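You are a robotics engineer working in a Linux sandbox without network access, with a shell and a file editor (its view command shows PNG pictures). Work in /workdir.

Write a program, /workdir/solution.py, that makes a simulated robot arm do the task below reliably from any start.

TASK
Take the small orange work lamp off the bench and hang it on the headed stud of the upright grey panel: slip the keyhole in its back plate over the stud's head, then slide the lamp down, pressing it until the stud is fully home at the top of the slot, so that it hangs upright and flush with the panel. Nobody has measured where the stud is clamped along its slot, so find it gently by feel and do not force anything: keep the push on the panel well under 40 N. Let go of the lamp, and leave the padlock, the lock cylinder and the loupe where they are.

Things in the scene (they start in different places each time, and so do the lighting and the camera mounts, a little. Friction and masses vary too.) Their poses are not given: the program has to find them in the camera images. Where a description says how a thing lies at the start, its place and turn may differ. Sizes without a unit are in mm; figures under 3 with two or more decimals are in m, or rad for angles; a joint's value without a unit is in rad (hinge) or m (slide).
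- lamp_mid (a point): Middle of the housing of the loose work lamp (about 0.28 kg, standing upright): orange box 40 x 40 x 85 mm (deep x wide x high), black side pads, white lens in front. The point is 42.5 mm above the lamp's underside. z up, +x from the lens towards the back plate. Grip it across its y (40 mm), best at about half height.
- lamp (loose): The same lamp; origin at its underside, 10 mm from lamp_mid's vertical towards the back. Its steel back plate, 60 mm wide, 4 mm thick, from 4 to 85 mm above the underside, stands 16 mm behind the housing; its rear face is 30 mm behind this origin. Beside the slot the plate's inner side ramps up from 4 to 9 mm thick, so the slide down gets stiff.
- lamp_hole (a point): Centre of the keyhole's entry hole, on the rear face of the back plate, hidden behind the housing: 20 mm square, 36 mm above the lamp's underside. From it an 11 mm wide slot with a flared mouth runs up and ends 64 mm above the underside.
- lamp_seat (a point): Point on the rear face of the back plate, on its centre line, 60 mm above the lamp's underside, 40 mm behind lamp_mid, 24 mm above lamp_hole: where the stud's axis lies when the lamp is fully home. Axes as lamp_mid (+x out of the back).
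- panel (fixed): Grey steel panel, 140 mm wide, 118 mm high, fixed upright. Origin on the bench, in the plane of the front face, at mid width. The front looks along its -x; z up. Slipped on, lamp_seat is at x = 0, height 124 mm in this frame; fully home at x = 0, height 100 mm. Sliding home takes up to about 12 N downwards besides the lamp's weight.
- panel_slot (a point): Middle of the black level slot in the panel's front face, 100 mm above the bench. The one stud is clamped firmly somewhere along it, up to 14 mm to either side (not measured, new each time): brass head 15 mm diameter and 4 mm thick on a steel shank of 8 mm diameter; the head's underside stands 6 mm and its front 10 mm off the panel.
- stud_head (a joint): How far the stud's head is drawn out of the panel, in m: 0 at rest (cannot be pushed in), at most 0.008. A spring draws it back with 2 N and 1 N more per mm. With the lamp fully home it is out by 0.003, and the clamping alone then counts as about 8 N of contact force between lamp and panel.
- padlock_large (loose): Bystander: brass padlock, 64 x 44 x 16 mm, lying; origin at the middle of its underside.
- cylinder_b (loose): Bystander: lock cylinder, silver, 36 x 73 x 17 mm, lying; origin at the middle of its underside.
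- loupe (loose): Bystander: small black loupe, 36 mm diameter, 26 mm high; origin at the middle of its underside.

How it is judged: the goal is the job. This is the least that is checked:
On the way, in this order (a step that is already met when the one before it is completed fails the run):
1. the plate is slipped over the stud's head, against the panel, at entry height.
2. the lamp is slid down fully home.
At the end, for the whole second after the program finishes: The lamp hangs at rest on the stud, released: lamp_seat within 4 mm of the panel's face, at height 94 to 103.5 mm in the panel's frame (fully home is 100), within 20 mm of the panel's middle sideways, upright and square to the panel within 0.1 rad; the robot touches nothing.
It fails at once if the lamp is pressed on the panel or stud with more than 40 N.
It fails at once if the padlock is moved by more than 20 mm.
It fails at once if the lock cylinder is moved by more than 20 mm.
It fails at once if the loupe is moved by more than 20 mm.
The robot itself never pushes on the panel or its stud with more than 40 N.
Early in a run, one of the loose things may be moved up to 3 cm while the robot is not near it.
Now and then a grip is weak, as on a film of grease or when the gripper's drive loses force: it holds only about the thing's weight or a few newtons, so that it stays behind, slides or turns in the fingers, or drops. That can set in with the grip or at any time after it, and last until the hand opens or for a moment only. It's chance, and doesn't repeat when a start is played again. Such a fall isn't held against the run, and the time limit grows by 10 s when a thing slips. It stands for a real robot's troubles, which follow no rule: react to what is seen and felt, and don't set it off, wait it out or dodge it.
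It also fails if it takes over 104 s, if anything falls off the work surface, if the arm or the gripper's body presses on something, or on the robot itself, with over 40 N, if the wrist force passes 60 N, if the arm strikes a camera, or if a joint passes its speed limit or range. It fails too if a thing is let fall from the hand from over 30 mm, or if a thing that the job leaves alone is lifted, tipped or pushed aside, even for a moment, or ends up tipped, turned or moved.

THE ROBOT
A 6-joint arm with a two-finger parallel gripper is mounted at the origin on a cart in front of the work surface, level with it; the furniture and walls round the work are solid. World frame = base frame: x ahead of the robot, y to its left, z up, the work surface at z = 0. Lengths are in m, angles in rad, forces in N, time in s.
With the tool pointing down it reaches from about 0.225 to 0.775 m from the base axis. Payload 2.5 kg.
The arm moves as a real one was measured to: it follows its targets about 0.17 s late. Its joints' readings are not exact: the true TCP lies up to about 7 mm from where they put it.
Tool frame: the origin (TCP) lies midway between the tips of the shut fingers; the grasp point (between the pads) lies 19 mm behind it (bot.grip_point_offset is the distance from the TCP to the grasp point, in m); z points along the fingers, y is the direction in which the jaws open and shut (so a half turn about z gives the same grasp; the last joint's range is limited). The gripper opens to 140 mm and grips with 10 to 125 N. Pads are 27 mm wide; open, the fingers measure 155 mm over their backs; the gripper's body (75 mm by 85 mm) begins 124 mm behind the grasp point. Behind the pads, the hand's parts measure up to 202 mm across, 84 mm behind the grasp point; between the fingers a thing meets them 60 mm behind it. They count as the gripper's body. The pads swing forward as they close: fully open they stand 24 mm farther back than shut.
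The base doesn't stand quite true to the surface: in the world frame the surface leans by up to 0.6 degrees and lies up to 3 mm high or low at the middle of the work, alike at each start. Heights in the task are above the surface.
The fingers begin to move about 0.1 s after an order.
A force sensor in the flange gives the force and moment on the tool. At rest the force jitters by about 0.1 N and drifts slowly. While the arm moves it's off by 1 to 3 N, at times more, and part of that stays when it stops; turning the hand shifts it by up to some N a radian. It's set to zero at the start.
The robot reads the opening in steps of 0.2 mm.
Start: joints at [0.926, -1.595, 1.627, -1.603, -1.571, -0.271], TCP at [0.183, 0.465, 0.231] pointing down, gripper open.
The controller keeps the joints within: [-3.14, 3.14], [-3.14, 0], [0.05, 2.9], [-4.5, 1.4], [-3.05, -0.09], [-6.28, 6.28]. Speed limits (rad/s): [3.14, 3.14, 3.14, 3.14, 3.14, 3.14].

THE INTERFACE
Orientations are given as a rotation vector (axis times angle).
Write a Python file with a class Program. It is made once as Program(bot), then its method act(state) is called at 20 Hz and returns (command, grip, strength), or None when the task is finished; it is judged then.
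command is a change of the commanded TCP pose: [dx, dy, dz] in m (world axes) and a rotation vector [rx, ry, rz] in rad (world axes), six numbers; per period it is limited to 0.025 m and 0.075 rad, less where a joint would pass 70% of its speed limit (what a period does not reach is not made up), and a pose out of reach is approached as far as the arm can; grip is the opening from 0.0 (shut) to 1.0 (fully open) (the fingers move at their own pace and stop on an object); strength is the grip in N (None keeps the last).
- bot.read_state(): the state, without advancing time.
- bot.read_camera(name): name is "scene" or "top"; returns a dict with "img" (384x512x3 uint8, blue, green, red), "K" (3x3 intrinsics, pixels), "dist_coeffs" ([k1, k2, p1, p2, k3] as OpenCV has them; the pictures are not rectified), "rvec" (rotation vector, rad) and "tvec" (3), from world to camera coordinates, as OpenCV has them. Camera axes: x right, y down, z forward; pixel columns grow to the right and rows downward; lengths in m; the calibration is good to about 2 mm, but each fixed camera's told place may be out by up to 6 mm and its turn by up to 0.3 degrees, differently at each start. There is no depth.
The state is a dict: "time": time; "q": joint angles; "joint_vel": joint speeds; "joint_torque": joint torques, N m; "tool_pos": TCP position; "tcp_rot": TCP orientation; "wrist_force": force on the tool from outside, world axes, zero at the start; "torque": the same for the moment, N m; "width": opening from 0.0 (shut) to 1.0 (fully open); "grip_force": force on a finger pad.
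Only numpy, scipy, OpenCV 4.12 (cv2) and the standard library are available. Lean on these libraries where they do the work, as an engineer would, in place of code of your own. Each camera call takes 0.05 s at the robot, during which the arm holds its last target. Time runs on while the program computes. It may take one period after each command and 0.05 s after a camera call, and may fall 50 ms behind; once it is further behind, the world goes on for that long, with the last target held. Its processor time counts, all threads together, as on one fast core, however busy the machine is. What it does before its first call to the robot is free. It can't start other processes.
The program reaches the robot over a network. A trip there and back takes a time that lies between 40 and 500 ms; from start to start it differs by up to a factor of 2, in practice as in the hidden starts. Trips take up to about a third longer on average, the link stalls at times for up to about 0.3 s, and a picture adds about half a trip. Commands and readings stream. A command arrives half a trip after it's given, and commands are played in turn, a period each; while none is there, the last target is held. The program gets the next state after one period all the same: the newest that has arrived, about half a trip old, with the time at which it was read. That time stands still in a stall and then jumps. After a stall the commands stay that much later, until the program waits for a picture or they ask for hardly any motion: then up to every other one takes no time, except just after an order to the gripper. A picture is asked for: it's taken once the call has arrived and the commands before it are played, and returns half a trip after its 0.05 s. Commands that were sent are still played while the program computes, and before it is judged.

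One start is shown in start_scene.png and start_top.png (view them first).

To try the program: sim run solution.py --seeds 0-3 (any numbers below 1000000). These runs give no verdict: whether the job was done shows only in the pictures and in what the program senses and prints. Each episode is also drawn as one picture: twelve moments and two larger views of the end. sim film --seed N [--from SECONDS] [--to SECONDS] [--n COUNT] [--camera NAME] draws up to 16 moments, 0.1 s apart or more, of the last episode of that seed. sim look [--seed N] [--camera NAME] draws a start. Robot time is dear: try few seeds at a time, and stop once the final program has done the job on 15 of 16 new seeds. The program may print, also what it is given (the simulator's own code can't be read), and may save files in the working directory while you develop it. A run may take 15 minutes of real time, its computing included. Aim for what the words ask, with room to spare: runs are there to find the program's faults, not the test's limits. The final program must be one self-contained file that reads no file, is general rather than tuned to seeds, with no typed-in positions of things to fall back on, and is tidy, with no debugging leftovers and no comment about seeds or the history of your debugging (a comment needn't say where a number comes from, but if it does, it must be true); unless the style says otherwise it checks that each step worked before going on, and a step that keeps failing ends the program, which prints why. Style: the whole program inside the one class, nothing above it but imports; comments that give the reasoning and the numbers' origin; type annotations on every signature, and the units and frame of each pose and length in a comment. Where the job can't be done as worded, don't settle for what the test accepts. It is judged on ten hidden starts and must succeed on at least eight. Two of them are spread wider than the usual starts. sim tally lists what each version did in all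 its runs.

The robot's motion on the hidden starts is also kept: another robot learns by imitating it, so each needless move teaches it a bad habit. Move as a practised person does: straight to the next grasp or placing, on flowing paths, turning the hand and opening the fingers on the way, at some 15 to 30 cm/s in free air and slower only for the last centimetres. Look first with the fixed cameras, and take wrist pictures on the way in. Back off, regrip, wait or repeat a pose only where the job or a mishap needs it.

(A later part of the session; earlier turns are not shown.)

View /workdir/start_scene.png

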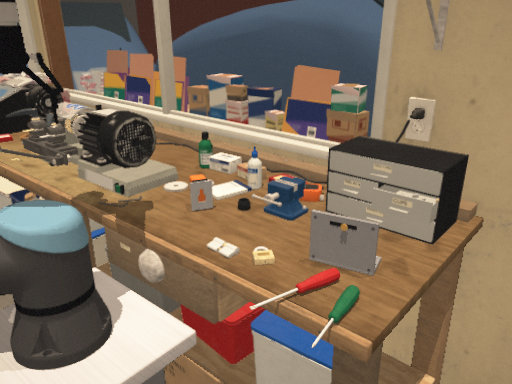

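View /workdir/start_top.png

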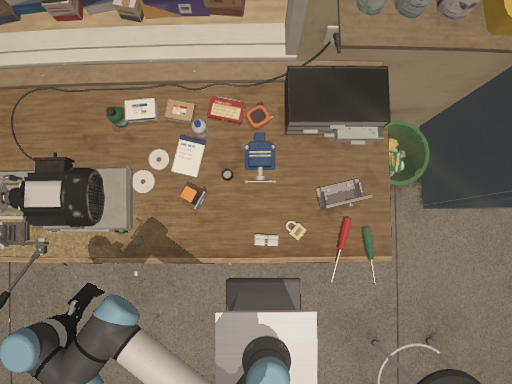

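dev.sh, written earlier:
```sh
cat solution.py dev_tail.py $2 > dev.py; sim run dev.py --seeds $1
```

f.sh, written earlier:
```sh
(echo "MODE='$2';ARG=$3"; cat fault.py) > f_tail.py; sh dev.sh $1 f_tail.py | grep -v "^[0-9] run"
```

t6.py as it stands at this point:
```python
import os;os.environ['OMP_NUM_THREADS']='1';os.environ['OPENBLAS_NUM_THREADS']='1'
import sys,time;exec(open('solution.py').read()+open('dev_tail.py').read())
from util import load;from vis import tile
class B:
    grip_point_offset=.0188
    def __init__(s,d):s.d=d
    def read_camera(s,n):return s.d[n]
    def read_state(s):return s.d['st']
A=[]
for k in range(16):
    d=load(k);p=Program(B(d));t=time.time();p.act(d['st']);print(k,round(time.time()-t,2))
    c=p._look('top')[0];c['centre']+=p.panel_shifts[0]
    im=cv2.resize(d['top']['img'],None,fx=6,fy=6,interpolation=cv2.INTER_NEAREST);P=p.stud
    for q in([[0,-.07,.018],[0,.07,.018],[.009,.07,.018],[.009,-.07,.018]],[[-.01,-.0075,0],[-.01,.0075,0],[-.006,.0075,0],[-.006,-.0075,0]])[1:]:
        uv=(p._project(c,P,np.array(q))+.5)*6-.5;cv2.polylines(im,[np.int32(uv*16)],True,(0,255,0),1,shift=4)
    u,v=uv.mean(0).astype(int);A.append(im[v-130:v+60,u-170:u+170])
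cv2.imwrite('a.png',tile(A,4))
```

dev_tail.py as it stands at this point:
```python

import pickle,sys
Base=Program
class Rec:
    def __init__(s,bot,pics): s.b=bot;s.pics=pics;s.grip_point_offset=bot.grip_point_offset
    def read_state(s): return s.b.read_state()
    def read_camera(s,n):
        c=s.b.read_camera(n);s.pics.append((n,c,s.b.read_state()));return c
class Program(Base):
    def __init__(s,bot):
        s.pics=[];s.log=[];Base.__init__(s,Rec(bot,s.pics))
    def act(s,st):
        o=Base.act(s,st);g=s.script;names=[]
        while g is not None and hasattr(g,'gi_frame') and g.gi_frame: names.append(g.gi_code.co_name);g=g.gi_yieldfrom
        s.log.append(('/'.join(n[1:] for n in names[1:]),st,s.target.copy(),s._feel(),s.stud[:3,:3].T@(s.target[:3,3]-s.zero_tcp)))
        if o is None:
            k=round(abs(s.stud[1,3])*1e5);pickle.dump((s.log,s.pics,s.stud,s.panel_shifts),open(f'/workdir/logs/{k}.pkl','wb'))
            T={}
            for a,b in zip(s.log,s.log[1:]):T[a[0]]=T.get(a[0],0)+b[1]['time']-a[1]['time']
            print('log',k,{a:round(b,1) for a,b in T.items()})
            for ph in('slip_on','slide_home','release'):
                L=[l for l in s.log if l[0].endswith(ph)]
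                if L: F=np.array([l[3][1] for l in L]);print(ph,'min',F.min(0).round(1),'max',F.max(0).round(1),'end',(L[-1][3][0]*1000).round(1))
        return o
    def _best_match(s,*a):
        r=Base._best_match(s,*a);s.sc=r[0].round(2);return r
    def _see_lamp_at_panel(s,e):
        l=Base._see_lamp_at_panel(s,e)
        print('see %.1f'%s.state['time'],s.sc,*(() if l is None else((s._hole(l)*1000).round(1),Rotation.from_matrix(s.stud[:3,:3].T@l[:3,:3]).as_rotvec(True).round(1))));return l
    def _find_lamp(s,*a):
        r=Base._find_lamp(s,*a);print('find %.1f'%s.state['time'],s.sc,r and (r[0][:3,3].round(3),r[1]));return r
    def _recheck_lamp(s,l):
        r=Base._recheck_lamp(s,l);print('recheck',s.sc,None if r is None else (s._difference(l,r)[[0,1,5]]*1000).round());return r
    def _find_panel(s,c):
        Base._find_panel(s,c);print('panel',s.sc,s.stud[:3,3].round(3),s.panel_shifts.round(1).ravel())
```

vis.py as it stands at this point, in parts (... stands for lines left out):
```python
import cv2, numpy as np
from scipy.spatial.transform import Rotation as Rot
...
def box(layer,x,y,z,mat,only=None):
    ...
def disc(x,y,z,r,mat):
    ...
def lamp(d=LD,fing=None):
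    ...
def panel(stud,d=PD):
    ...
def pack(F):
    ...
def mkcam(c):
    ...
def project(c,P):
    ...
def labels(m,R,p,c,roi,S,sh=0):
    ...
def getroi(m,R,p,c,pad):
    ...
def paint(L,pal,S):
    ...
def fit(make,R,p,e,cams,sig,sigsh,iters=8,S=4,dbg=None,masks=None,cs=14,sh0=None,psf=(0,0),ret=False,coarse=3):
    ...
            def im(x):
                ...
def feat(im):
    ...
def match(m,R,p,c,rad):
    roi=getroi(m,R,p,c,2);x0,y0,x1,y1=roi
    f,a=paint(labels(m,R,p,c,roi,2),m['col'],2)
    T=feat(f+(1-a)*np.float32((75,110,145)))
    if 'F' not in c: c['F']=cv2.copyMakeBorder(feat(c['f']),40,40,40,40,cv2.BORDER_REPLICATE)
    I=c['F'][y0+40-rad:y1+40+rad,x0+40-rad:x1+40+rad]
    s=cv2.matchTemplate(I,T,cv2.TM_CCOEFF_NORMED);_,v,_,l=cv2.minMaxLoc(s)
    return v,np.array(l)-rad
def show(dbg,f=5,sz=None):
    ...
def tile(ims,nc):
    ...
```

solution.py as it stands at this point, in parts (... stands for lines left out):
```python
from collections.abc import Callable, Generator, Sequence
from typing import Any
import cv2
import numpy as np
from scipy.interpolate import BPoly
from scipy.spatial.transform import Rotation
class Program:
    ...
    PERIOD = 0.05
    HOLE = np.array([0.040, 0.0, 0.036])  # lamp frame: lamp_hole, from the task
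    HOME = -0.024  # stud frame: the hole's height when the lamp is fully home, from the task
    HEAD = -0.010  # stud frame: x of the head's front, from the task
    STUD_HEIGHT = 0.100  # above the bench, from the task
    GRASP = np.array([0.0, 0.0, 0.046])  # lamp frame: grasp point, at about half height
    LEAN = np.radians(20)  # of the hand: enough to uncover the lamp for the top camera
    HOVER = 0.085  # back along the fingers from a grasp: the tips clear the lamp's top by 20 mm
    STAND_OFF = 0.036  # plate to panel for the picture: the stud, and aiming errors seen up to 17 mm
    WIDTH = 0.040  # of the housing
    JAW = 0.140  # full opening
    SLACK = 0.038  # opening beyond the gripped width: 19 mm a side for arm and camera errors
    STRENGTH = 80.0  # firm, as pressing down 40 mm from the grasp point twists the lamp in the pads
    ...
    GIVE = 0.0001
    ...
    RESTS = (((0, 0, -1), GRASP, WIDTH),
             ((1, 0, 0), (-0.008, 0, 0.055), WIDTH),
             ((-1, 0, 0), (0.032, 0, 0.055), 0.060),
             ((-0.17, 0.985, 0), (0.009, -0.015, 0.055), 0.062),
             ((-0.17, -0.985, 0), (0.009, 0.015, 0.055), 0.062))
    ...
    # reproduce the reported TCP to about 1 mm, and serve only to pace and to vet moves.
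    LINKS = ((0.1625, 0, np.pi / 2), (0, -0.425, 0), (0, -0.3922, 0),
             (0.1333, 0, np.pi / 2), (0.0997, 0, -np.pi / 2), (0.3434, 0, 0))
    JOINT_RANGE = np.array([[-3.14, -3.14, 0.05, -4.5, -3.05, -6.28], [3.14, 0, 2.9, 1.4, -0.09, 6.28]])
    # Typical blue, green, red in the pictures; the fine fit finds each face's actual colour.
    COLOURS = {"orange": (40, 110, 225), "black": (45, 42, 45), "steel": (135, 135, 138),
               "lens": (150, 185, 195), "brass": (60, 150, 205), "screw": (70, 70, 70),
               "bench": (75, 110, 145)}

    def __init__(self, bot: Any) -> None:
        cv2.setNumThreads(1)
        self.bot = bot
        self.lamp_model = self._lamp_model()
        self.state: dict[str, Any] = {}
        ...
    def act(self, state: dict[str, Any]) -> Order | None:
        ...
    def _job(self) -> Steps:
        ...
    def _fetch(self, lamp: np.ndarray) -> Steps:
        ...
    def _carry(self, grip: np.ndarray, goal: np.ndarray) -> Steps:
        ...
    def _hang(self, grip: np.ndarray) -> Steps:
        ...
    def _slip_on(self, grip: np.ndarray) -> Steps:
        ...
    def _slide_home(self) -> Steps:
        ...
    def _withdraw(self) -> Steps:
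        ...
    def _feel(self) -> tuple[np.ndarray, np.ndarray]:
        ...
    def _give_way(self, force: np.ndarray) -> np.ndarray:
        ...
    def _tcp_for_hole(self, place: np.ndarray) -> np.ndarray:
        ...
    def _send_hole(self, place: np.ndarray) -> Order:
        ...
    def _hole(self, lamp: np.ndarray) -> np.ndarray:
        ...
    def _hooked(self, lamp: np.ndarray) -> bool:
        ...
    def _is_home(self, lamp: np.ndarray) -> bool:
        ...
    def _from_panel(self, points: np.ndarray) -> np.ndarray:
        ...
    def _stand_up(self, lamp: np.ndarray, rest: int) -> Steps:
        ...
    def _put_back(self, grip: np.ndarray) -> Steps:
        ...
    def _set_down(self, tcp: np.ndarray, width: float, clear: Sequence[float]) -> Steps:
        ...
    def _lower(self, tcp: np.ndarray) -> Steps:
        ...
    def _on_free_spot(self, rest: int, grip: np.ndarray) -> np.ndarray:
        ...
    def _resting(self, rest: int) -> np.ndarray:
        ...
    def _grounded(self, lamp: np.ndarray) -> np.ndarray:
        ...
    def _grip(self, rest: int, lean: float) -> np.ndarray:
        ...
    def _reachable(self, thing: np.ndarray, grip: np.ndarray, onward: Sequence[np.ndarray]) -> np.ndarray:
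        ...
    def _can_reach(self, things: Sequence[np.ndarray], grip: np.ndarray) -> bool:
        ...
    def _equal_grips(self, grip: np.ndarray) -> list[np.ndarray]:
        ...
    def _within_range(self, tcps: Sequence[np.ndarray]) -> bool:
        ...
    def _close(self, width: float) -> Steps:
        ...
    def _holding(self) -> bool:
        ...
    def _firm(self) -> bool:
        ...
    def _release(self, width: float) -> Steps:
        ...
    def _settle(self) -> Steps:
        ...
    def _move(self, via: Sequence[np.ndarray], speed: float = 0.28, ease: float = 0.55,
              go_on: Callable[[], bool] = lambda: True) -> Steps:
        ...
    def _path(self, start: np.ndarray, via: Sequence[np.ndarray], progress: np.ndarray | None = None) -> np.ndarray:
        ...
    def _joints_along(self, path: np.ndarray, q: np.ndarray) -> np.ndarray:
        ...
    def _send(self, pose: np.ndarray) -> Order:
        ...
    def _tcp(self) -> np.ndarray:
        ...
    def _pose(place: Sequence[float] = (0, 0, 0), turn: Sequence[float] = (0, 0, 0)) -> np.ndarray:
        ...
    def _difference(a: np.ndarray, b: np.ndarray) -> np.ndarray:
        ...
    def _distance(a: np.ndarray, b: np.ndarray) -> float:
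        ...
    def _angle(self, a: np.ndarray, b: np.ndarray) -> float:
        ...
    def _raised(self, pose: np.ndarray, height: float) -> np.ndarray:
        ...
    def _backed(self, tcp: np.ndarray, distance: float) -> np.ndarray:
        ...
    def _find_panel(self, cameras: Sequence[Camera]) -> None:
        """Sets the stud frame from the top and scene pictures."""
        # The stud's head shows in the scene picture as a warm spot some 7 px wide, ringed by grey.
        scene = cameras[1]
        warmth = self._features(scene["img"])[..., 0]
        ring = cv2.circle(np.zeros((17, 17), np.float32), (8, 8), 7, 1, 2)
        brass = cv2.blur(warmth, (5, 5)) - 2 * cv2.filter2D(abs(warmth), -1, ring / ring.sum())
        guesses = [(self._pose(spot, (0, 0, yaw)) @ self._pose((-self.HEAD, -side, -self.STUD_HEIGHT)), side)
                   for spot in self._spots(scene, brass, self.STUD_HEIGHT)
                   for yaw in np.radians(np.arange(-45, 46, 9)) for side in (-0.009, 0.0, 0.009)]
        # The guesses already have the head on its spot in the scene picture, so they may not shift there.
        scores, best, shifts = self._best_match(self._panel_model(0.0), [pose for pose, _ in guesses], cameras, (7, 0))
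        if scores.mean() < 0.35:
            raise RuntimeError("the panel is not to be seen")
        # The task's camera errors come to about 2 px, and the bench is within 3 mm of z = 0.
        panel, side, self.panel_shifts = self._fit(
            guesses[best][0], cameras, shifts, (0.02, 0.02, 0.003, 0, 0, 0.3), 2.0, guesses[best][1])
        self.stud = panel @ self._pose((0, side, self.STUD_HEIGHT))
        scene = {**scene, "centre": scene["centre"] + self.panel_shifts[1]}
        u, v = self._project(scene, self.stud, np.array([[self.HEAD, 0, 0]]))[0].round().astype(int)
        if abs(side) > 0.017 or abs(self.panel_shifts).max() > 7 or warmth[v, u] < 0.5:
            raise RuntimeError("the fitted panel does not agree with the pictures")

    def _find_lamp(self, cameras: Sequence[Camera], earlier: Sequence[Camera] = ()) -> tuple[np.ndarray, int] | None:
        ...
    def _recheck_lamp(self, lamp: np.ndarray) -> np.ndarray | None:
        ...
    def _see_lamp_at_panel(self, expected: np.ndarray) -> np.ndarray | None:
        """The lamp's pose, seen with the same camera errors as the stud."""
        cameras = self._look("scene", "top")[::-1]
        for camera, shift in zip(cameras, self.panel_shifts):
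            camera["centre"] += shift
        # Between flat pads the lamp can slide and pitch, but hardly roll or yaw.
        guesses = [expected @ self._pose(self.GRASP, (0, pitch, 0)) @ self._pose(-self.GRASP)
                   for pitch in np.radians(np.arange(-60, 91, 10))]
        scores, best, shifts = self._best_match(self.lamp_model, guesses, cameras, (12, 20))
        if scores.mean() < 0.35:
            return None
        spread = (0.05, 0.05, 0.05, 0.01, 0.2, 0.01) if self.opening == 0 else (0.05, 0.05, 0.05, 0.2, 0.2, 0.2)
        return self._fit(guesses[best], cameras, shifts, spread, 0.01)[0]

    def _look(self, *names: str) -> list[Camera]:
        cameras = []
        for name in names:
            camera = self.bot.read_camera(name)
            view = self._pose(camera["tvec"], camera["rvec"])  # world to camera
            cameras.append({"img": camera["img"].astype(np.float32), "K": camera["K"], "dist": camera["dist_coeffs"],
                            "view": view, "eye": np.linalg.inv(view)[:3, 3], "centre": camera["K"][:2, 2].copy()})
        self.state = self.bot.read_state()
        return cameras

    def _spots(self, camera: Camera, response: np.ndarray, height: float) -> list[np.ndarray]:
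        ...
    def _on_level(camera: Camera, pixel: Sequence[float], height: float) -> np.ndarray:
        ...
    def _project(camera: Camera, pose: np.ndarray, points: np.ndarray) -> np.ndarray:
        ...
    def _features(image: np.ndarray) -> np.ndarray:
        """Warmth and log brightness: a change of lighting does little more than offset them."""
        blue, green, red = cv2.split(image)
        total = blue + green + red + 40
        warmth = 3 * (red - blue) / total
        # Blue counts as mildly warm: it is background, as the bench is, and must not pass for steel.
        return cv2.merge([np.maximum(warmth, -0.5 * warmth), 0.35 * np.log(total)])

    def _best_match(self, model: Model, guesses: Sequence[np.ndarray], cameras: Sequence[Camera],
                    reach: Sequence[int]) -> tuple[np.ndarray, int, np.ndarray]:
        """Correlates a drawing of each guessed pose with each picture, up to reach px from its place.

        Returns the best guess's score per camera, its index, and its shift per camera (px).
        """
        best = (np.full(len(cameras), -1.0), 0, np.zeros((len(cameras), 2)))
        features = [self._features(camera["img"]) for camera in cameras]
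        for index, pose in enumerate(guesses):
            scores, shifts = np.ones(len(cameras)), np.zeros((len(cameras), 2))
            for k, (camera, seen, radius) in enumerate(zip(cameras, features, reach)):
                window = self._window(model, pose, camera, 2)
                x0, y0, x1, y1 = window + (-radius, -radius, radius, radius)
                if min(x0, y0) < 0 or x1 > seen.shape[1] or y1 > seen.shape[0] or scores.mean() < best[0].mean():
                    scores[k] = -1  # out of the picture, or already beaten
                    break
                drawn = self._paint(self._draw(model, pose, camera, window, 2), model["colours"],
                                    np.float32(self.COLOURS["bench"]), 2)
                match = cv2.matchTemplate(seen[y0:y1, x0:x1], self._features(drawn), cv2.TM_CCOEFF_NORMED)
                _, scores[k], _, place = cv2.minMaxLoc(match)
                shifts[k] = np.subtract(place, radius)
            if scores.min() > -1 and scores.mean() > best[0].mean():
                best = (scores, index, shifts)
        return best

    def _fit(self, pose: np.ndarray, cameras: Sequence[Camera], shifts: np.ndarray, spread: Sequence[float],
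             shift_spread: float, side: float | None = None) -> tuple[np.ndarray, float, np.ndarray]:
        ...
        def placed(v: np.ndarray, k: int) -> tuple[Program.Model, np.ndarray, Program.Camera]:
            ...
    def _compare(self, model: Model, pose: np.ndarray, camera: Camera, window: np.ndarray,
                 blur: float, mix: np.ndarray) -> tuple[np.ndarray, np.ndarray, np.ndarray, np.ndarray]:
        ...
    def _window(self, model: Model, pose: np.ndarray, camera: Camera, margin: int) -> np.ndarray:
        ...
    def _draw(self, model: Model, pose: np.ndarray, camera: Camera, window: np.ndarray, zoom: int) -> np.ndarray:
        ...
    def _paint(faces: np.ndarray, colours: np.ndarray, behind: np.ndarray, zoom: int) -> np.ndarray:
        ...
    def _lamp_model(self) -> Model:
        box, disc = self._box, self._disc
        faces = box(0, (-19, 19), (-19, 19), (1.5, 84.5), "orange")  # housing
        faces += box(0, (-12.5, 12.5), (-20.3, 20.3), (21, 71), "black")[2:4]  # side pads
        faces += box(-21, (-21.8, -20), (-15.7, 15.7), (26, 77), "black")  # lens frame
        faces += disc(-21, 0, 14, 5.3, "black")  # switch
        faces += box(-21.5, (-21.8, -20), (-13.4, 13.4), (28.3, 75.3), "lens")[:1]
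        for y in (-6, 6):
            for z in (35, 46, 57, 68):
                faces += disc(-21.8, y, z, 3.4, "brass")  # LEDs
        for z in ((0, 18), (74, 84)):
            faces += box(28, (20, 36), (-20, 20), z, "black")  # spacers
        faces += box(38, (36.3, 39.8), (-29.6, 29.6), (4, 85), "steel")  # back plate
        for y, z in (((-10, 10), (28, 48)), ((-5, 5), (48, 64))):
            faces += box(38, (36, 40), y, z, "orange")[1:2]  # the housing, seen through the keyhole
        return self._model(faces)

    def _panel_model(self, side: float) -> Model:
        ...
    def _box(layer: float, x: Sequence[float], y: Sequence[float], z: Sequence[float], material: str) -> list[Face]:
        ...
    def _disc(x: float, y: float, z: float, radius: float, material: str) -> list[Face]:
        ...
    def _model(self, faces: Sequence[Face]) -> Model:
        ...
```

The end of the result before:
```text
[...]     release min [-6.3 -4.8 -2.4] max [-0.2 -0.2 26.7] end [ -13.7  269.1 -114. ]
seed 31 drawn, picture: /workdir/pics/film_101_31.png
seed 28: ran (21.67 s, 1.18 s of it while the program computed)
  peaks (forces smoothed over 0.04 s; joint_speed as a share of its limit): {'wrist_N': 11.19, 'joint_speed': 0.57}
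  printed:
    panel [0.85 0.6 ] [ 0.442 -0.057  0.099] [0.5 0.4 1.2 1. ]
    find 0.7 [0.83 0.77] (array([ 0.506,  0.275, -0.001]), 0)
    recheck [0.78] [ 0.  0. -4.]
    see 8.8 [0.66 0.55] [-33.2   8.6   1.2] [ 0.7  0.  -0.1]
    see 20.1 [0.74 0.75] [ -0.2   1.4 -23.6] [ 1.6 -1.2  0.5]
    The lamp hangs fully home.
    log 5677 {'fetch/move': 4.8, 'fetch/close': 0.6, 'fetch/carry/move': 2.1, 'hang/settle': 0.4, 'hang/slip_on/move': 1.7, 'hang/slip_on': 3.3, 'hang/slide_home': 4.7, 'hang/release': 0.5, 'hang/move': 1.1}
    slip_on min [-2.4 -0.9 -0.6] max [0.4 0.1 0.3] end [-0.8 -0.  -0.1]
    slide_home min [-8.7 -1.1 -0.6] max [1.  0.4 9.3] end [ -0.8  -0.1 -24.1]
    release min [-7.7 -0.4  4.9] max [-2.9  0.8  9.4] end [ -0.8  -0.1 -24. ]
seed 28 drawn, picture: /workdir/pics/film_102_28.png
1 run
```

```bash
cd /workdir; cat > t11.py <<'E'
import os;os.environ['OMP_NUM_THREADS']='1';os.environ['OPENBLAS_NUM_THREADS']='1'
import sys,time,pickle,glob;exec(open('solution.py').read())
from vis import tile
np.set_printoptions(linewidth=200,suppress=True)
class B:
    grip_point_offset=.0188
    def read_camera(s,n):return s.d[n]
    def read_state(s):return s.st
A=[]
for k in sys.argv[1:] or [os.path.basename(f)[:-4] for f in sorted(glob.glob('logs/*'))]:
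    log,pics,stud,sh=pickle.load(open(f'logs/{k}.pkl','rb'));b=B();p=Program(b);p.stud=stud;p.panel_shifts=sh;p.opening=0
    ii=[i for i in range(1,len(pics)-1) if pics[i][0]=='scene' and pics[i+1][0]=='top' and pics[i-1][0]=='scene' and pics[i+1][2]['width']<.3 and abs(pics[i][2]['tool_pos'][1]-stud[1,3])<.05]
    if not ii:continue
    i=ii[0];b.d={'scene':pics[i][1],'top':pics[i+1][1]};b.st=pics[i+1][2];p.state=b.st;bm=p._best_match;sc=[]
    p._best_match=lambda *a:(lambda r:(sc.append(r),r)[1])(bm(*a));t=time.time()
    l=p._see_lamp_at_panel(stud@p._pose((-.036,0,0)-p.HOLE));t=time.time()-t
    print(k,sc[0][0].round(2),sc[0][2].ravel(),*(() if l is None else((p._hole(l)*1000).round(1),Rotation.from_matrix(stud[:3,:3].T@l[:3,:3]).as_rotvec(True).round(1))),round(t,2))
    if sys.argv[1:]:
      for c,s in zip(p._look('top','scene'),sh):
        c['centre']+=s;m=p.lamp_model;w=p._window(m,l,c,25);col,bh,r,wt=p._compare(m,l,c,w,.6,np.eye(3));I=c['img'][w[1]:w[3],w[0]:w[2]]
        A.append(cv2.resize(np.hstack([I,p._paint(p._draw(m,l,c,w,4),col,bh,4)]).astype(np.uint8),None,fx=5,fy=5,interpolation=0))
if A:cv2.imwrite('a.png',tile(A,2))
E
python3 t11.py; python3 t11.py 16710
```

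View /workdir/a.png

```text
13168 [0.53 0.5 ] [-2. -6.  3. -3.] [-20.2   6.5  -1.6] [ 0.6 -0.1 -0.1] 0.24
13962 [0.64 0.55] [-1. -1.  0. -1.] [-33.    4.4   1.3] [ 0.8 -0.9 -0.1] 0.22
14142 [0.65 0.51] [-2. -4.  1. -1.] [-26.2   7.6  -2.4] [0.5 0.8 0.2] 0.2
14824 [0.5  0.54] [-2. -7.  3. -4.] [-16.2   3.2   1.8] [ 0.2 -1.6 -0.2] 0.2
15327 [0.5  0.59] [-3. -4. -1. -3.] [-21.5   7.7   0.4] [ 0.5 -1.9 -0.1] 0.21
16678 [0.59 0.53] [ 0. -4.  2. -1.] [-24.5   3.4  -1.1] [ 0.6 -0.6 -0.1] 0.21
16710 [0.47 0.6 ] [ 12. -12.  -2.   0.] [ -4.9  26.7 -18.9] [-0.4  1.9  0. ] 0.21
17060 [0.61 0.52] [-1.  2. -4.  1.] [-42.4   3.   -1.9] [0.4 0.7 0.4] 0.21
17080 [0.6  0.46] [-2. -1. -2. -1.] [-33.8   6.    0. ] [ 0.8 -0.9 -0.2] 0.2
17186 [0.68 0.63] [ 0.  2. -2.  2.] [-41.2   1.5  -3.8] [0.5 0.7 0.1] 0.19
19217 [0.43 0.49] [-4.  0. -3. 20.] [-31.1   5.5 -55.9] [ 0.6 -1.   0.9] 0.19
19342 [0.53 0.54] [-1.  1. -3.  0.] [-38.7   3.7  -0.4] [0.3 0.3 0.2] 0.19
19391 [0.59 0.57] [ 1. -4.  4. -1.] [-24.8   0.8  -1.9] [0.  1.4 0.2] 0.19
19580 [0.62 0.58] [-2. -6.  2. -2.] [-20.4   8.8  -1.6] [ 0.9 -1.  -0.2] 0.2
20076 [0.51 0.6 ] [-1.  1. -2. 10.] [-38.2   1.2 -22.9] [0.3 0.2 0.2] 0.21
20102 [0.53 0.5 ] [-2. -2. -2. -1.] [-32.    7.5  -2. ] [ 0.6  0.2 -0.1] 0.21
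22016 [0.68 0.57] [ 0.  3. -3.  2.] [-44.7   1.   -2.4] [0.4 1.1 0.1] 0.2
22885 [0.48 0.59] [-2.  0. -2.  0.] [-35.6   5.7  -2.4] [ 0.4 -0.2 -0.1] 0.21
23003 [0.65 0.58] [-2. -5.  1. -3.] [-23.2   6.9  -2.3] [0.4 0.7 0.1] 0.22
24181 [0.62 0.52] [-2. -1. -3.  0.] [-36.3   6.6  -4.3] [0.5 0.9 0.2] 0.22
25737 [0.62 0.53] [-1. -1. -2. -2.] [-33.3   5.2   0.5] [ 0.6 -0.2  0.1] 0.22
25791 [0.56 0.62] [-3.  4. -7.  1.] [-46.1  10.2  -0.6] [ 0.6 -0.3  0.3] 0.22
26340 [0.58 0.6 ] [-3. -5.  0. -3.] [-20.5   5.   -2.7] [ 0.4 -0.1  0.5] 0.21
27010 [0.55 0.54] [-1. -3.  1. -1.] [-28.7   3.5  -1.9] [ 0.3  0.  -0.6] 0.23
27027 [0.52 0.52] [-1. -1. -2. -2.] [-34.    5.3   1.3] [ 0.6 -0.2 -0.6] 0.23
27321 [0.52 0.52] [ 0. -1.  0.  0.] [-32.5   1.6  -0.1] [ 0.5 -0.5 -0. ] 0.22
27842 [0.51 0.66] [-2. -2. -2. -1.] [-31.9   6.3  -2.7] [ 0.6  1.1 -0.2] 0.22
28428 [0.57 0.67] [-3.  4. -7.  1.] [-45.1  10.5  -1.9] [ 0.4 -0.4  0.6] 0.22
29133 [0.6  0.68] [-2.  1. -6.  1.] [-39.4   9.8  -2.8] [0.5 0.4 0.6] 0.23
29339 [0.55 0.54] [ 0. -2.  0.  0.] [-32.4   1.2  -2.4] [ 0.7  0.8 -0. ] 0.24
31499 [0.72 0.48] [-3. -2. -3. -2.] [-30.7   9.2  -0.9] [ 0.5 -0.7  0.2] 0.24
4457 [0.79 0.53] [ 0. -2.  1. -1.] [-31.2   3.6  -1.5] [0.5 0.4 0.3] 0.2
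5677 [0.66 0.55] [-3. -2. -1. -2.] [-33.2   8.6   1.2] [ 0.7  0.  -0.1] 0.2
16710 [0.47 0.6 ] [ 12. -12.  -2.   0.] [ -4.9  26.7 -18.9] [-0.4  1.9  0. ] 0.2
```

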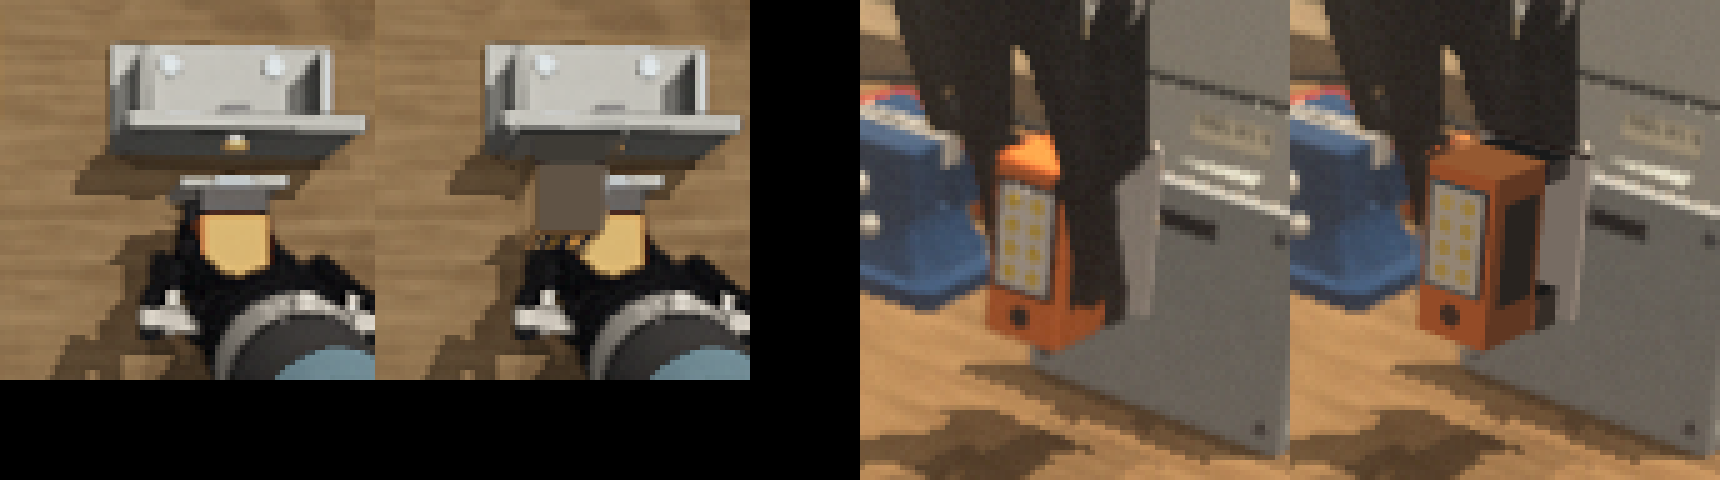

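```bash
cd /workdir; python3 - <<'E'
s=open('solution.py').read()
def rep(a,b):
    global s
    assert s.count(a)==1,a
    s=s.replace(a,b)
rep('''"bench": (75, 110, 145)}''','''"lid": (80, 165, 240), "bench": (75, 110, 145)}''')
rep('''        faces = box(0, (-19, 19), (-19, 19), (1.5, 84.5), "orange")  # housing
''','''        housing = (0, (-19, 19), (-19, 19), (1.5, 84.5))
        faces = box(*housing, "orange")[:5] + box(*housing, "lid")[5:]  # the lit top looks paler
''')
a=s.index("    def _best_match(");b=s.index("    def _fit(")
s=s[:a]+'''    def _correlate(self, model: Model, pose: np.ndarray, camera: Camera, reach: int, behind: str) -> np.ndarray:
        """Scores (up to 1) of the posed model, on a background of a colour, for each shift within reach px."""
        window = self._window(model, pose, camera, 2)
        x0, y0, x1, y1 = window + (-reach, -reach, reach, reach)
        if min(x0, y0) < 0 or x1 > camera["img"].shape[1] or y1 > camera["img"].shape[0]:
            return np.zeros((2 * reach + 1, 2 * reach + 1), np.float32)
        drawn = self._paint(self._draw(model, pose, camera, window, 2), model["colours"], np.float32(self.COLOURS[behind]), 2)
        return cv2.matchTemplate(camera["features"][y0:y1, x0:x1], self._features(drawn), cv2.TM_CCOEFF_NORMED)

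    def _best_match(self, model: Model, guesses: Sequence[np.ndarray], cameras: Sequence[Camera],
                    reach: Sequence[int]) -> tuple[np.ndarray, int, np.ndarray]:
        """The best of the guessed poses on the bench: its score per camera, its index, its shift per camera (px)."""
        best = (np.zeros(len(cameras)), 0, np.zeros((len(cameras), 2)))
        for index, pose in enumerate(guesses):
            scores, shifts = np.ones(len(cameras)), np.zeros((len(cameras), 2))
            for k, camera in enumerate(cameras):
                _, scores[k], _, place = cv2.minMaxLoc(self._correlate(model, pose, camera, reach[k], "bench"))
                shifts[k] = np.subtract(place, reach[k])
                if scores.mean() <= best[0].mean():
                    break  # beaten even if the other camera matched perfectly
            else:
                best = (scores, index, shifts)
        return best

'''+s[b:]
a=s.index("        # Between flat pads the lamp can slide");b=s.index("    def _look(")
s=s[:a]+'''        # Between flat pads the lamp can slide and pitch, but hardly move sideways, roll or yaw. Fingers
        # make either view alone ambiguous, so only shifts that are one move in space are tried.
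        moves = np.mgrid[-0.030:0.031:0.002, -0.016:0.017:0.002, -0.060:0.021:0.002].reshape(3, -1).T @ self.stud[:3, :3].T
        middle = expected @ self._pose(self.GRASP)
        shifts = [self._project(camera, self._pose(middle[:3, 3]), moves) - self._project(camera, middle, np.zeros((1, 3)))
                  for camera in cameras]
        best, lamp = 0.0, expected
        for pitch in np.radians(np.arange(-60, 91, 10)):
            guess = middle @ self._pose(turn=(0, pitch, 0)) @ self._pose(-self.GRASP)
            scores = np.zeros(len(moves))
            for camera, shift in zip(cameras, shifts):
                reach = int(abs(shift).max()) + 1
                u, v = (shift.round().astype(int) + reach).T
                scores += self._correlate(self.lamp_model, guess, camera, reach, "shade")[v, u] / 2
            if scores.max() > best:
                best, lamp = scores.max(), self._pose(moves[scores.argmax()]) @ guess
        if best < 0.4:
            return None
        spread = (0.05, 0.05, 0.05, 0.01, 0.2, 0.01) if self.opening == 0 else (0.05, 0.05, 0.05, 0.2, 0.2, 0.2)
        return self._fit(lamp, cameras, np.zeros((2, 2)), spread, 0)[0]

'''+s[b:]
rep('''"bench": (75, 110, 145)}''','''"bench": (75, 110, 145), "shade": (55, 65, 78)}''')
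rep('''            cameras.append({"img": camera["img"].astype(np.float32), "K": camera["K"], "dist": camera["dist_coeffs"],
                            "view": view, "eye": np.linalg.inv(view)[:3, 3], "centre": camera["K"][:2, 2].copy()})''','''            image = camera["img"].astype(np.float32)
            cameras.append({"img": image, "features": self._features(image), "view": view, "eye": np.linalg.inv(view)[:3, 3],
                            "K": camera["K"], "dist": camera["dist_coeffs"], "centre": camera["K"][:2, 2].copy()})''')
rep('self._features(scene["img"])[..., 0]','scene["features"][..., 0]')
open('solution.py','w').write(s)
E
cat > t12.py <<'E'
import os;os.environ['OMP_NUM_THREADS']='1';os.environ['OPENBLAS_NUM_THREADS']='1'
import sys,time,pickle,glob
src=open('solution.py').read().replace("            if scores.max() > best:\n","            ALL.append((scores,moves,pitch))\n            if scores.max() > best:\n").replace("(55, 65, 78)",sys.argv[1]).replace("0.35 * np.log",sys.argv[2]+"* np.log");exec(src)
np.set_printoptions(linewidth=200,suppress=True)
class B:
    grip_point_offset=.0188
    def read_camera(s,n):return s.d[n]
    def read_state(s):return s.st
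O=[]
for k in [os.path.basename(f)[:-4] for f in sorted(glob.glob('logs/*'))]:
    log,pics,stud,sh=pickle.load(open(f'logs/{k}.pkl','rb'));b=B();p=Program(b);p.stud=stud;p.panel_shifts=sh
    ii=[i for i in range(1,len(pics)-1) if pics[i][0]=='scene' and pics[i+1][0]=='top' and pics[i-1][0]=='scene' and pics[i+1][2]['width']<.3 and abs(pics[i][2]['tool_pos'][1]-stud[1,3])<.05]
    if not ii:continue
    row=[]
    for i,e,op in((ii[0],(-.036,0,0),0),(len(pics)-2,(0,0,-.024),1)):
        if op and k=='16710': row+=row;continue
        b.d={'scene':pics[i][1],'top':pics[i+1][1]};b.st=pics[i+1][2];p.opening=op;ALL=[];t=time.time()
        l=p._see_lamp_at_panel(stud@p._pose(e-p.HOLE));t=time.time()-t
        S=np.array([a[0] for a in ALL]);m=ALL[0][1];a,j=np.unravel_index(S.argmax(),S.shape)
        row+=[S.max(),S.max()-S[:,np.linalg.norm(m-m[j],axis=1)>.012].max(),np.degrees(ALL[a][2]),*(p._hole(l)*1000 if l is not None else [99]*3)]
    O.append(row)
    if len(sys.argv)>3:print(k,np.round(row,2),round(t,2))
O=np.array(O);print(sys.argv[1:],'min',O.min(0).round(2),'max',O.max(0).round(2),'mean',O.mean(0)[[0,1,6,7]].round(2))
E
python3 t12.py "(75,110,145)" .35 & python3 t12.py "(55,65,78)" .2 & python3 t12.py "(60,80,100)" .35 & python3 t12.py "(55,65,78)" .35 v; wait
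```

```text
['(75,110,145)', '.35'] min [  0.49   0.09   0.   -46.1    0.72 -55.71   0.5    0.09   0.   -33.37  -0.52 -24.7 ] max [  0.66   0.14   0.   -16.16  10.59   1.82   0.73   0.16   0.     1.25   7.    -2.64] mean [0.55 0.11 0.69 0.13]
13168 [  0.55   0.13   0.   -20.25   6.5   -1.59   0.72   0.14   0.     0.85   1.93 -23.94] 0.2
13962 [  0.62   0.12   0.   -32.93   4.58   1.31   0.75   0.14   0.     0.07   0.07 -24.19] 0.19
14142 [  0.61   0.14   0.   -26.23   7.61  -2.35   0.76   0.14   0.     0.15   1.34 -23.83] 0.19
14824 [  0.55   0.11   0.   -16.16   3.2    1.82   0.7    0.13   0.     0.21   0.54 -23.44] 0.19
15327 [  0.58   0.12   0.   -21.44   7.68   0.51   0.72   0.15   0.     0.32   0.23 -23.93] 0.19
16678 [  0.59   0.14   0.   -24.4    3.51  -1.09   0.74   0.15   0.     0.71   1.79 -23.7 ] 0.2
16710 [  0.52   0.11   0.   -33.37   7.    -2.64   0.52   0.11   0.   -33.37   7.    -2.64] 0.19
17060 [  0.55   0.11   0.   -42.17   3.16  -1.63   0.78   0.15   0.     0.01   1.76 -24.1 ] 0.2
17080 [  0.54   0.11   0.   -33.79   6.     0.03   0.73   0.13   0.     0.04   0.27 -23.84] 0.2
17186 [  0.65   0.15   0.   -40.87   1.65  -3.57   0.78   0.14   0.     0.48   2.39 -24.5 ] 0.19
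19217 [  0.51   0.11   0.   -30.86   5.5  -55.71   0.74   0.15   0.     0.86   0.81 -23.2 ] 0.19
19342 [  0.54   0.1    0.   -38.76   3.7   -0.4    0.72   0.15   0.     0.84   1.41 -23.77] 0.19
19391 [  0.6    0.09   0.   -24.87   0.72  -1.9    0.76   0.14   0.    -0.21   0.98 -23.99] 0.19
19580 [  0.62   0.14   0.   -20.38   8.84  -1.57   0.75   0.15   0.    -0.22   0.61 -23.95] 0.2
20076 [  0.52   0.11   0.   -38.17   1.2  -22.88   0.78   0.16   0.     0.07   0.42 -23.89] 0.2
20102 [  0.5    0.1    0.   -31.82   7.62  -1.86   0.69   0.13   0.     0.49   0.75 -23.5 ] 0.19
22016 [  0.62   0.11   0.   -44.7    0.94  -2.44   0.76   0.15   0.     0.07   0.27 -24.7 ] 0.19
22885 [  0.53   0.08   0.   -35.72   5.54  -2.52   0.75   0.15   0.     0.38   0.77 -24.2 ] 0.2
23003 [  0.63   0.13   0.   -23.21   6.93  -2.23   0.72   0.13   0.    -0.01   1.   -23.91] 0.21
24181 [  0.59   0.13   0.   -36.31   6.61  -4.26   0.74   0.17   0.    -0.33   0.38 -24.19] 0.21
25737 [  0.57   0.11   0.   -33.33   5.19   0.48   0.75   0.14   0.     0.29   0.12 -23.74] 0.2
25791 [  0.58   0.13   0.   -46.1   10.25  -0.64   0.71   0.14   0.     0.5    0.72 -23.49] 0.21
26340 [  0.59   0.13   0.   -20.53   5.01  -2.79   0.76   0.14   0.     0.33  -0.46 -23.77] 0.21
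27010 [  0.55   0.14   0.   -28.55   3.56  -1.82   0.73   0.15   0.     1.25   0.13 -24.29] 0.22
27027 [  0.52   0.11   0.   -33.98   5.34   1.35   0.7    0.13   0.     0.04  -0.2  -24.34] 0.22
27321 [  0.52   0.11   0.   -32.55   1.62  -0.12   0.71   0.14   0.     0.83   0.45 -23.83] 0.21
27842 [  0.56   0.09   0.   -31.91   6.23  -2.71   0.73   0.15   0.     0.6   -0.16 -23.78] 0.21
28428 [  0.61   0.1    0.   -45.03  10.59  -1.87   0.75   0.15   0.     0.83   0.04 -23.64] 0.21
29133 [  0.59   0.12   0.   -39.42   9.79  -2.79   0.75   0.14   0.     0.93  -0.52 -24.61] 0.21
29339 [  0.52   0.12   0.   -32.43   1.15  -2.36   0.74   0.15   0.     0.12  -0.1  -24.17] 0.22
31499 [  0.6    0.14   0.   -30.72   9.18  -0.98   0.76   0.15   0.     0.07   1.04 -24.44] 0.21
4457 [  0.69   0.13   0.   -31.24   3.55  -1.42   0.79   0.12   0.     0.32   1.26 -24.03] 0.19
5677 [  0.64   0.14   0.   -33.21   8.64   1.15   0.75   0.12   0.    -0.3    1.33 -23.62] 0.19
['(55,65,78)', '.35', 'v'] min [  0.5    0.08   0.   -46.1    0.72 -55.71   0.52   0.11   0.   -33.37  -0.52 -24.7 ] max [  0.69   0.15   0.   -16.16  10.59   1.82   0.79   0.17   0.     1.25   7.    -2.64] mean [0.58 0.12 0.74 0.14]
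['(55,65,78)', '.2'] min [  0.52   0.09   0.   -46.11   0.72 -55.71   0.55   0.11   0.   -33.37  -0.52 -24.7 ] max [  0.72   0.16   0.   -16.16  10.59   1.82   0.81   0.17   0.     1.25   7.    -2.64] mean [0.6  0.12 0.76 0.14]
['(60,80,100)', '.35'] min [  0.52   0.09   0.   -46.1    0.72 -55.71   0.52   0.11   0.   -33.37  -0.52 -24.7 ] max [  0.69   0.15   0.   -16.16  10.59   1.82   0.78   0.17   0.     1.25   7.    -2.64] mean [0.57 0.12 0.72 0.14]
```

```bash
cd /workdir; sed -i 's/(55, 65, 78)/(60, 80, 100)/; s/-0.016:0.017:0.002/-0.020:0.021:0.002/; s/if best < 0.4:/if best < 0.38:/' solution.py
for i in 0 16 32 48; do python3 t9.py $i $((i+16)) > o$i & done; wait; cat o0 o16 o32 o48 > new.txt; python3 - <<'E'
import re,numpy as np
np.set_printoptions(linewidth=200,suppress=True)
a,b=[np.array([[float(x) for x in re.findall(r'-?\d+\.?\d*',l)] for l in open(f)]) for f in('old.txt','new.txt')]
print(b[:,1:5].min(0),abs(a-b).max(0))
E
sh f.sh 31 miss "(.014,0)"; sh f.sh 48 tip "(62,-14,0)";  sh f.sh 44 slide "(-.003,)"
```

```text
[0.55 0.54 0.65 0.64] [0.    0.05  0.69  0.11  0.05  0.001 0.002 0.001 1.    0.4   0.3   0.4   0.5   0.8   0.01  0.01  1.    0.22 ]
seed 31: ran (45.65 s, 1.56 s of it while the program computed)
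  peaks (forces smoothed over 0.04 s; joint_speed as a share of its limit): {'wrist_N': 9.92, 'joint_speed': 0.39}
  printed:
    panel [0.76 0.56] [ 0.589 -0.167  0.101] [ 1.2  0.2 -0.5  0.1]
    find 0.6 [0.7  0.64] (array([ 0.461,  0.045, -0.   ]), 0)
    recheck [0.69] [-16.   7. -17.]
    see 8.9 [0.69] [-34.    7.   -2.1] [ 0.  -0.1  0.5]
    The keyhole did not go over the stud.
    see 29.1 [0.69] [-8.4 23.8 -5.5] [ 0.   2.9 -0.3]
    see 32.4 [0.69] [-38.7  22.7  -2.6] [-0.1  0.6  0.1]
    see 44.0 [0.69] [  0.4   1.4 -23.8] [ 0.9 -1.8  0.2]
    The lamp hangs fully home.
    log 16710 {'fetch/move': 5.4, 'fetch/close': 0.5, 'fetch/carry/carry/move': 1.9, 'hang/settle': 0.9, 'hang/slip_on/slip_on/move': 3.4, 'hang/slip_on/slip_on': 21.5, 'hang/withdraw/move': 3.0, 'hang/slide_home': 5.1, 'hang/release': 0.5, 'hang/move': 1.1}
    slip_on min [-10.6  -1.9  -1.5] max [0.8 1.  1.8] end [-1.1 -0.  -0.1]
    slide_home min [-7.6 -0.9 -1.1] max [2.9 1.4 9.2] end [ -0.9  -0.3 -24.7]
    release min [-5.3 -0.7  2.7] max [-0.5  1.9 11.5] end [ -0.9  -0.3 -24.6]
seed 31 drawn, picture: /workdir/pics/film_103_31.png
seed 48: stopped at 7.27 s: the force at the wrist passed 60 N (7.27 s, 0.74 s of it while the program computed)
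  peaks (forces smoothed over 0.04 s; joint_speed as a share of its limit): {'wrist_N': 62.76, 'joint_speed': 0.58}
  printed:
    panel [0.87 0.62] [ 0.506 -0.245  0.097] [1.8 0.8 0.5 1.1]
    find 0.5 [0.82 0.69] (array([ 0.583,  0.15 , -0.001]), 0)
    recheck [0.72] [ -5. -15.   9.]
seed 48 drawn, picture: /workdir/pics/film_104_48.png
seed 44: ran (24.65 s, 1.28 s of it while the program computed)
  peaks (forces smoothed over 0.04 s; joint_speed as a share of its limit): {'wrist_N': 6.63, 'joint_speed': 0.57}
  printed:
    panel [0.89 0.77] [ 0.436 -0.129  0.101] [ 0.8  0.2  0.3 -1.3]
    find 0.5 [0.82 0.78] (array([0.555, 0.156, 0.002]), 0)
    recheck [0.79] [0. 0. 1.]
    see 9.1 [0.79] [-32.4   3.5  -0.4] [ 0.7  0.6 -0.5]
    The end of the slot was not felt.
    see 20.6 [0.79] [ -0.   -0.8 -24.8] [-0.1 -1.2 -0.1]
    see 23.1 [0.79] [  0.5   0.3 -24.1] [ 1.  -2.   0.2]
    The lamp hangs fully home.
    log 12865 {'fetch/move': 4.9, 'fetch/close': 0.5, 'fetch/carry/carry/move': 2.7, 'hang/settle': 0.6, 'hang/slip_on/slip_on/move': 1.4, 'hang/slip_on/slip_on': 3.1, 'hang/slide_home': 6.7, 'hang/release': 1.2, 'hang/move': 1.1}
    slip_on min [-2.8 -0.5 -0.4] max [-0.   0.7  1. ] end [-1.1 -0.  -0.1]
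    slide_home min [-6.9 -0.8 -0.1] max [0.4 0.4 4.7] end [ -1.3  -0.3 -28.1]
    release min [-3.7 -0.4  3.5] max [-0.1  0.6  7.2] end [ -0.1  -0.9 -24.8]
seed 44 drawn, picture: /workdir/pics/film_105_44.png
```

```bash
cd /workdir; cp pics/film_104_48.png a.png; sh dev.sh 48; sh f.sh 55 tip "(62,-14,0)"
```

View /workdir/a.png

```text
seed 48: ran (31.23 s, 1.27 s of it while the program computed)
  peaks (forces smoothed over 0.04 s; joint_speed as a share of its limit): {'wrist_N': 13.57, 'joint_speed': 0.57}
  printed:
    panel [0.87 0.62] [ 0.506 -0.245  0.097] [1.8 0.8 0.5 1.1]
    find 0.5 [0.82 0.69] (array([ 0.583,  0.15 , -0.001]), 0)
    recheck [0.72] [ -5. -15.   8.]
    The grip has gone weak; setting the lamp down again.
    recheck [0.67] [0. 6. 0.]
    see 18.5 [0.67] [-35.3   2.4  -0.6] [ 0.5 -0.7  0.2]
    see 29.6 [0.67] [ -0.    0.1 -23.8] [ 0.8 -1.5  0.4]
    The lamp hangs fully home.
    log 24538 {'fetch/move': 7.5, 'fetch/close': 1.0, 'fetch/carry/move': 2.8, 'fetch/lower/settle': 0.5, 'fetch/lower/move': 5.4, 'fetch/lower': 0.0, 'fetch/release': 0.4, 'hang/settle': 0.3, 'hang/slip_on/move': 1.5, 'hang/slip_on': 3.8, 'hang/slide_home': 4.3, 'hang/release': 0.5, 'hang/move': 1.1}
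    slip_on min [-2.3 -0.8 -0.6] max [1.3 0.4 0.8] end [ 0.3 -0.  -0.1]
    slide_home min [-5.6 -1.4  0.1] max [2.  1.6 9.3] end [  0.5  -0.3 -23.5]
    release min [-4.1 -0.3  1.3] max [ 0.6  3.  14. ] end [  0.6  -0.3 -23.4]
seed 48 drawn, picture: /workdir/pics/film_106_48.png
1 run
seed 55: ran (38.08 s, 1.96 s of it while the program computed)
  peaks (forces smoothed over 0.04 s; joint_speed as a share of its limit): {'wrist_N': 36.99, 'joint_speed': 0.49}
  printed:
    panel [0.85 0.58] [ 0.493 -0.171  0.098] [1.4 2.6 0.3 0.2]
    find 0.7 [0.83 0.77] (array([ 0.396,  0.173, -0.001]), 0)
    recheck [0.77] [-0. -0.  0.]
    The lamp slipped out of the fingers.
    recheck [0.39] None
    The lamp is no longer where it stood.
    find 16.0 [0.87 0.79] (array([ 0.411,  0.102, -0.001]), 0)
    recheck [0.81] [ 0. -0. -3.]
    see 24.6 [0.81] [-31.5   5.2  -1.7] [ 0.4 -0.6 -0.6]
    see 36.4 [0.81] [  0.8   0.6 -24.1] [ 2.8 -1.8  0.8]
    The lamp hangs fully home.
    log 17058 {'fetch/move': 11.9, 'fetch/close': 1.3, 'fetch/carry/move': 2.4, 'fetch/carry/settle': 0.5, 'fetch/carry': 2.0, 'fetch/release': 0.7, 'move': 2.6, 'fetch/carry/carry/move': 1.8, 'hang/settle': 0.6, 'hang/slip_on/slip_on/move': 1.7, 'hang/slip_on/slip_on': 3.2, 'hang/slide_home': 5.3, 'hang/release': 0.5, 'hang/move': 1.1}
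    slip_on min [-2.6 -1.  -0.9] max [ 0.6 -0.   0.3] end [-1.4 -0.  -0.1]
    slide_home min [-8.8 -0.9 -1.2] max [1.4 1.3 9.6] end [ -1.4  -0.2 -24.8]
    release min [-5.6 -2.  -1.7] max [-0.1  1.6 12.2] end [ -1.4  -0.1 -24.7]
seed 55 drawn, picture: /workdir/pics/film_107_55.png
```

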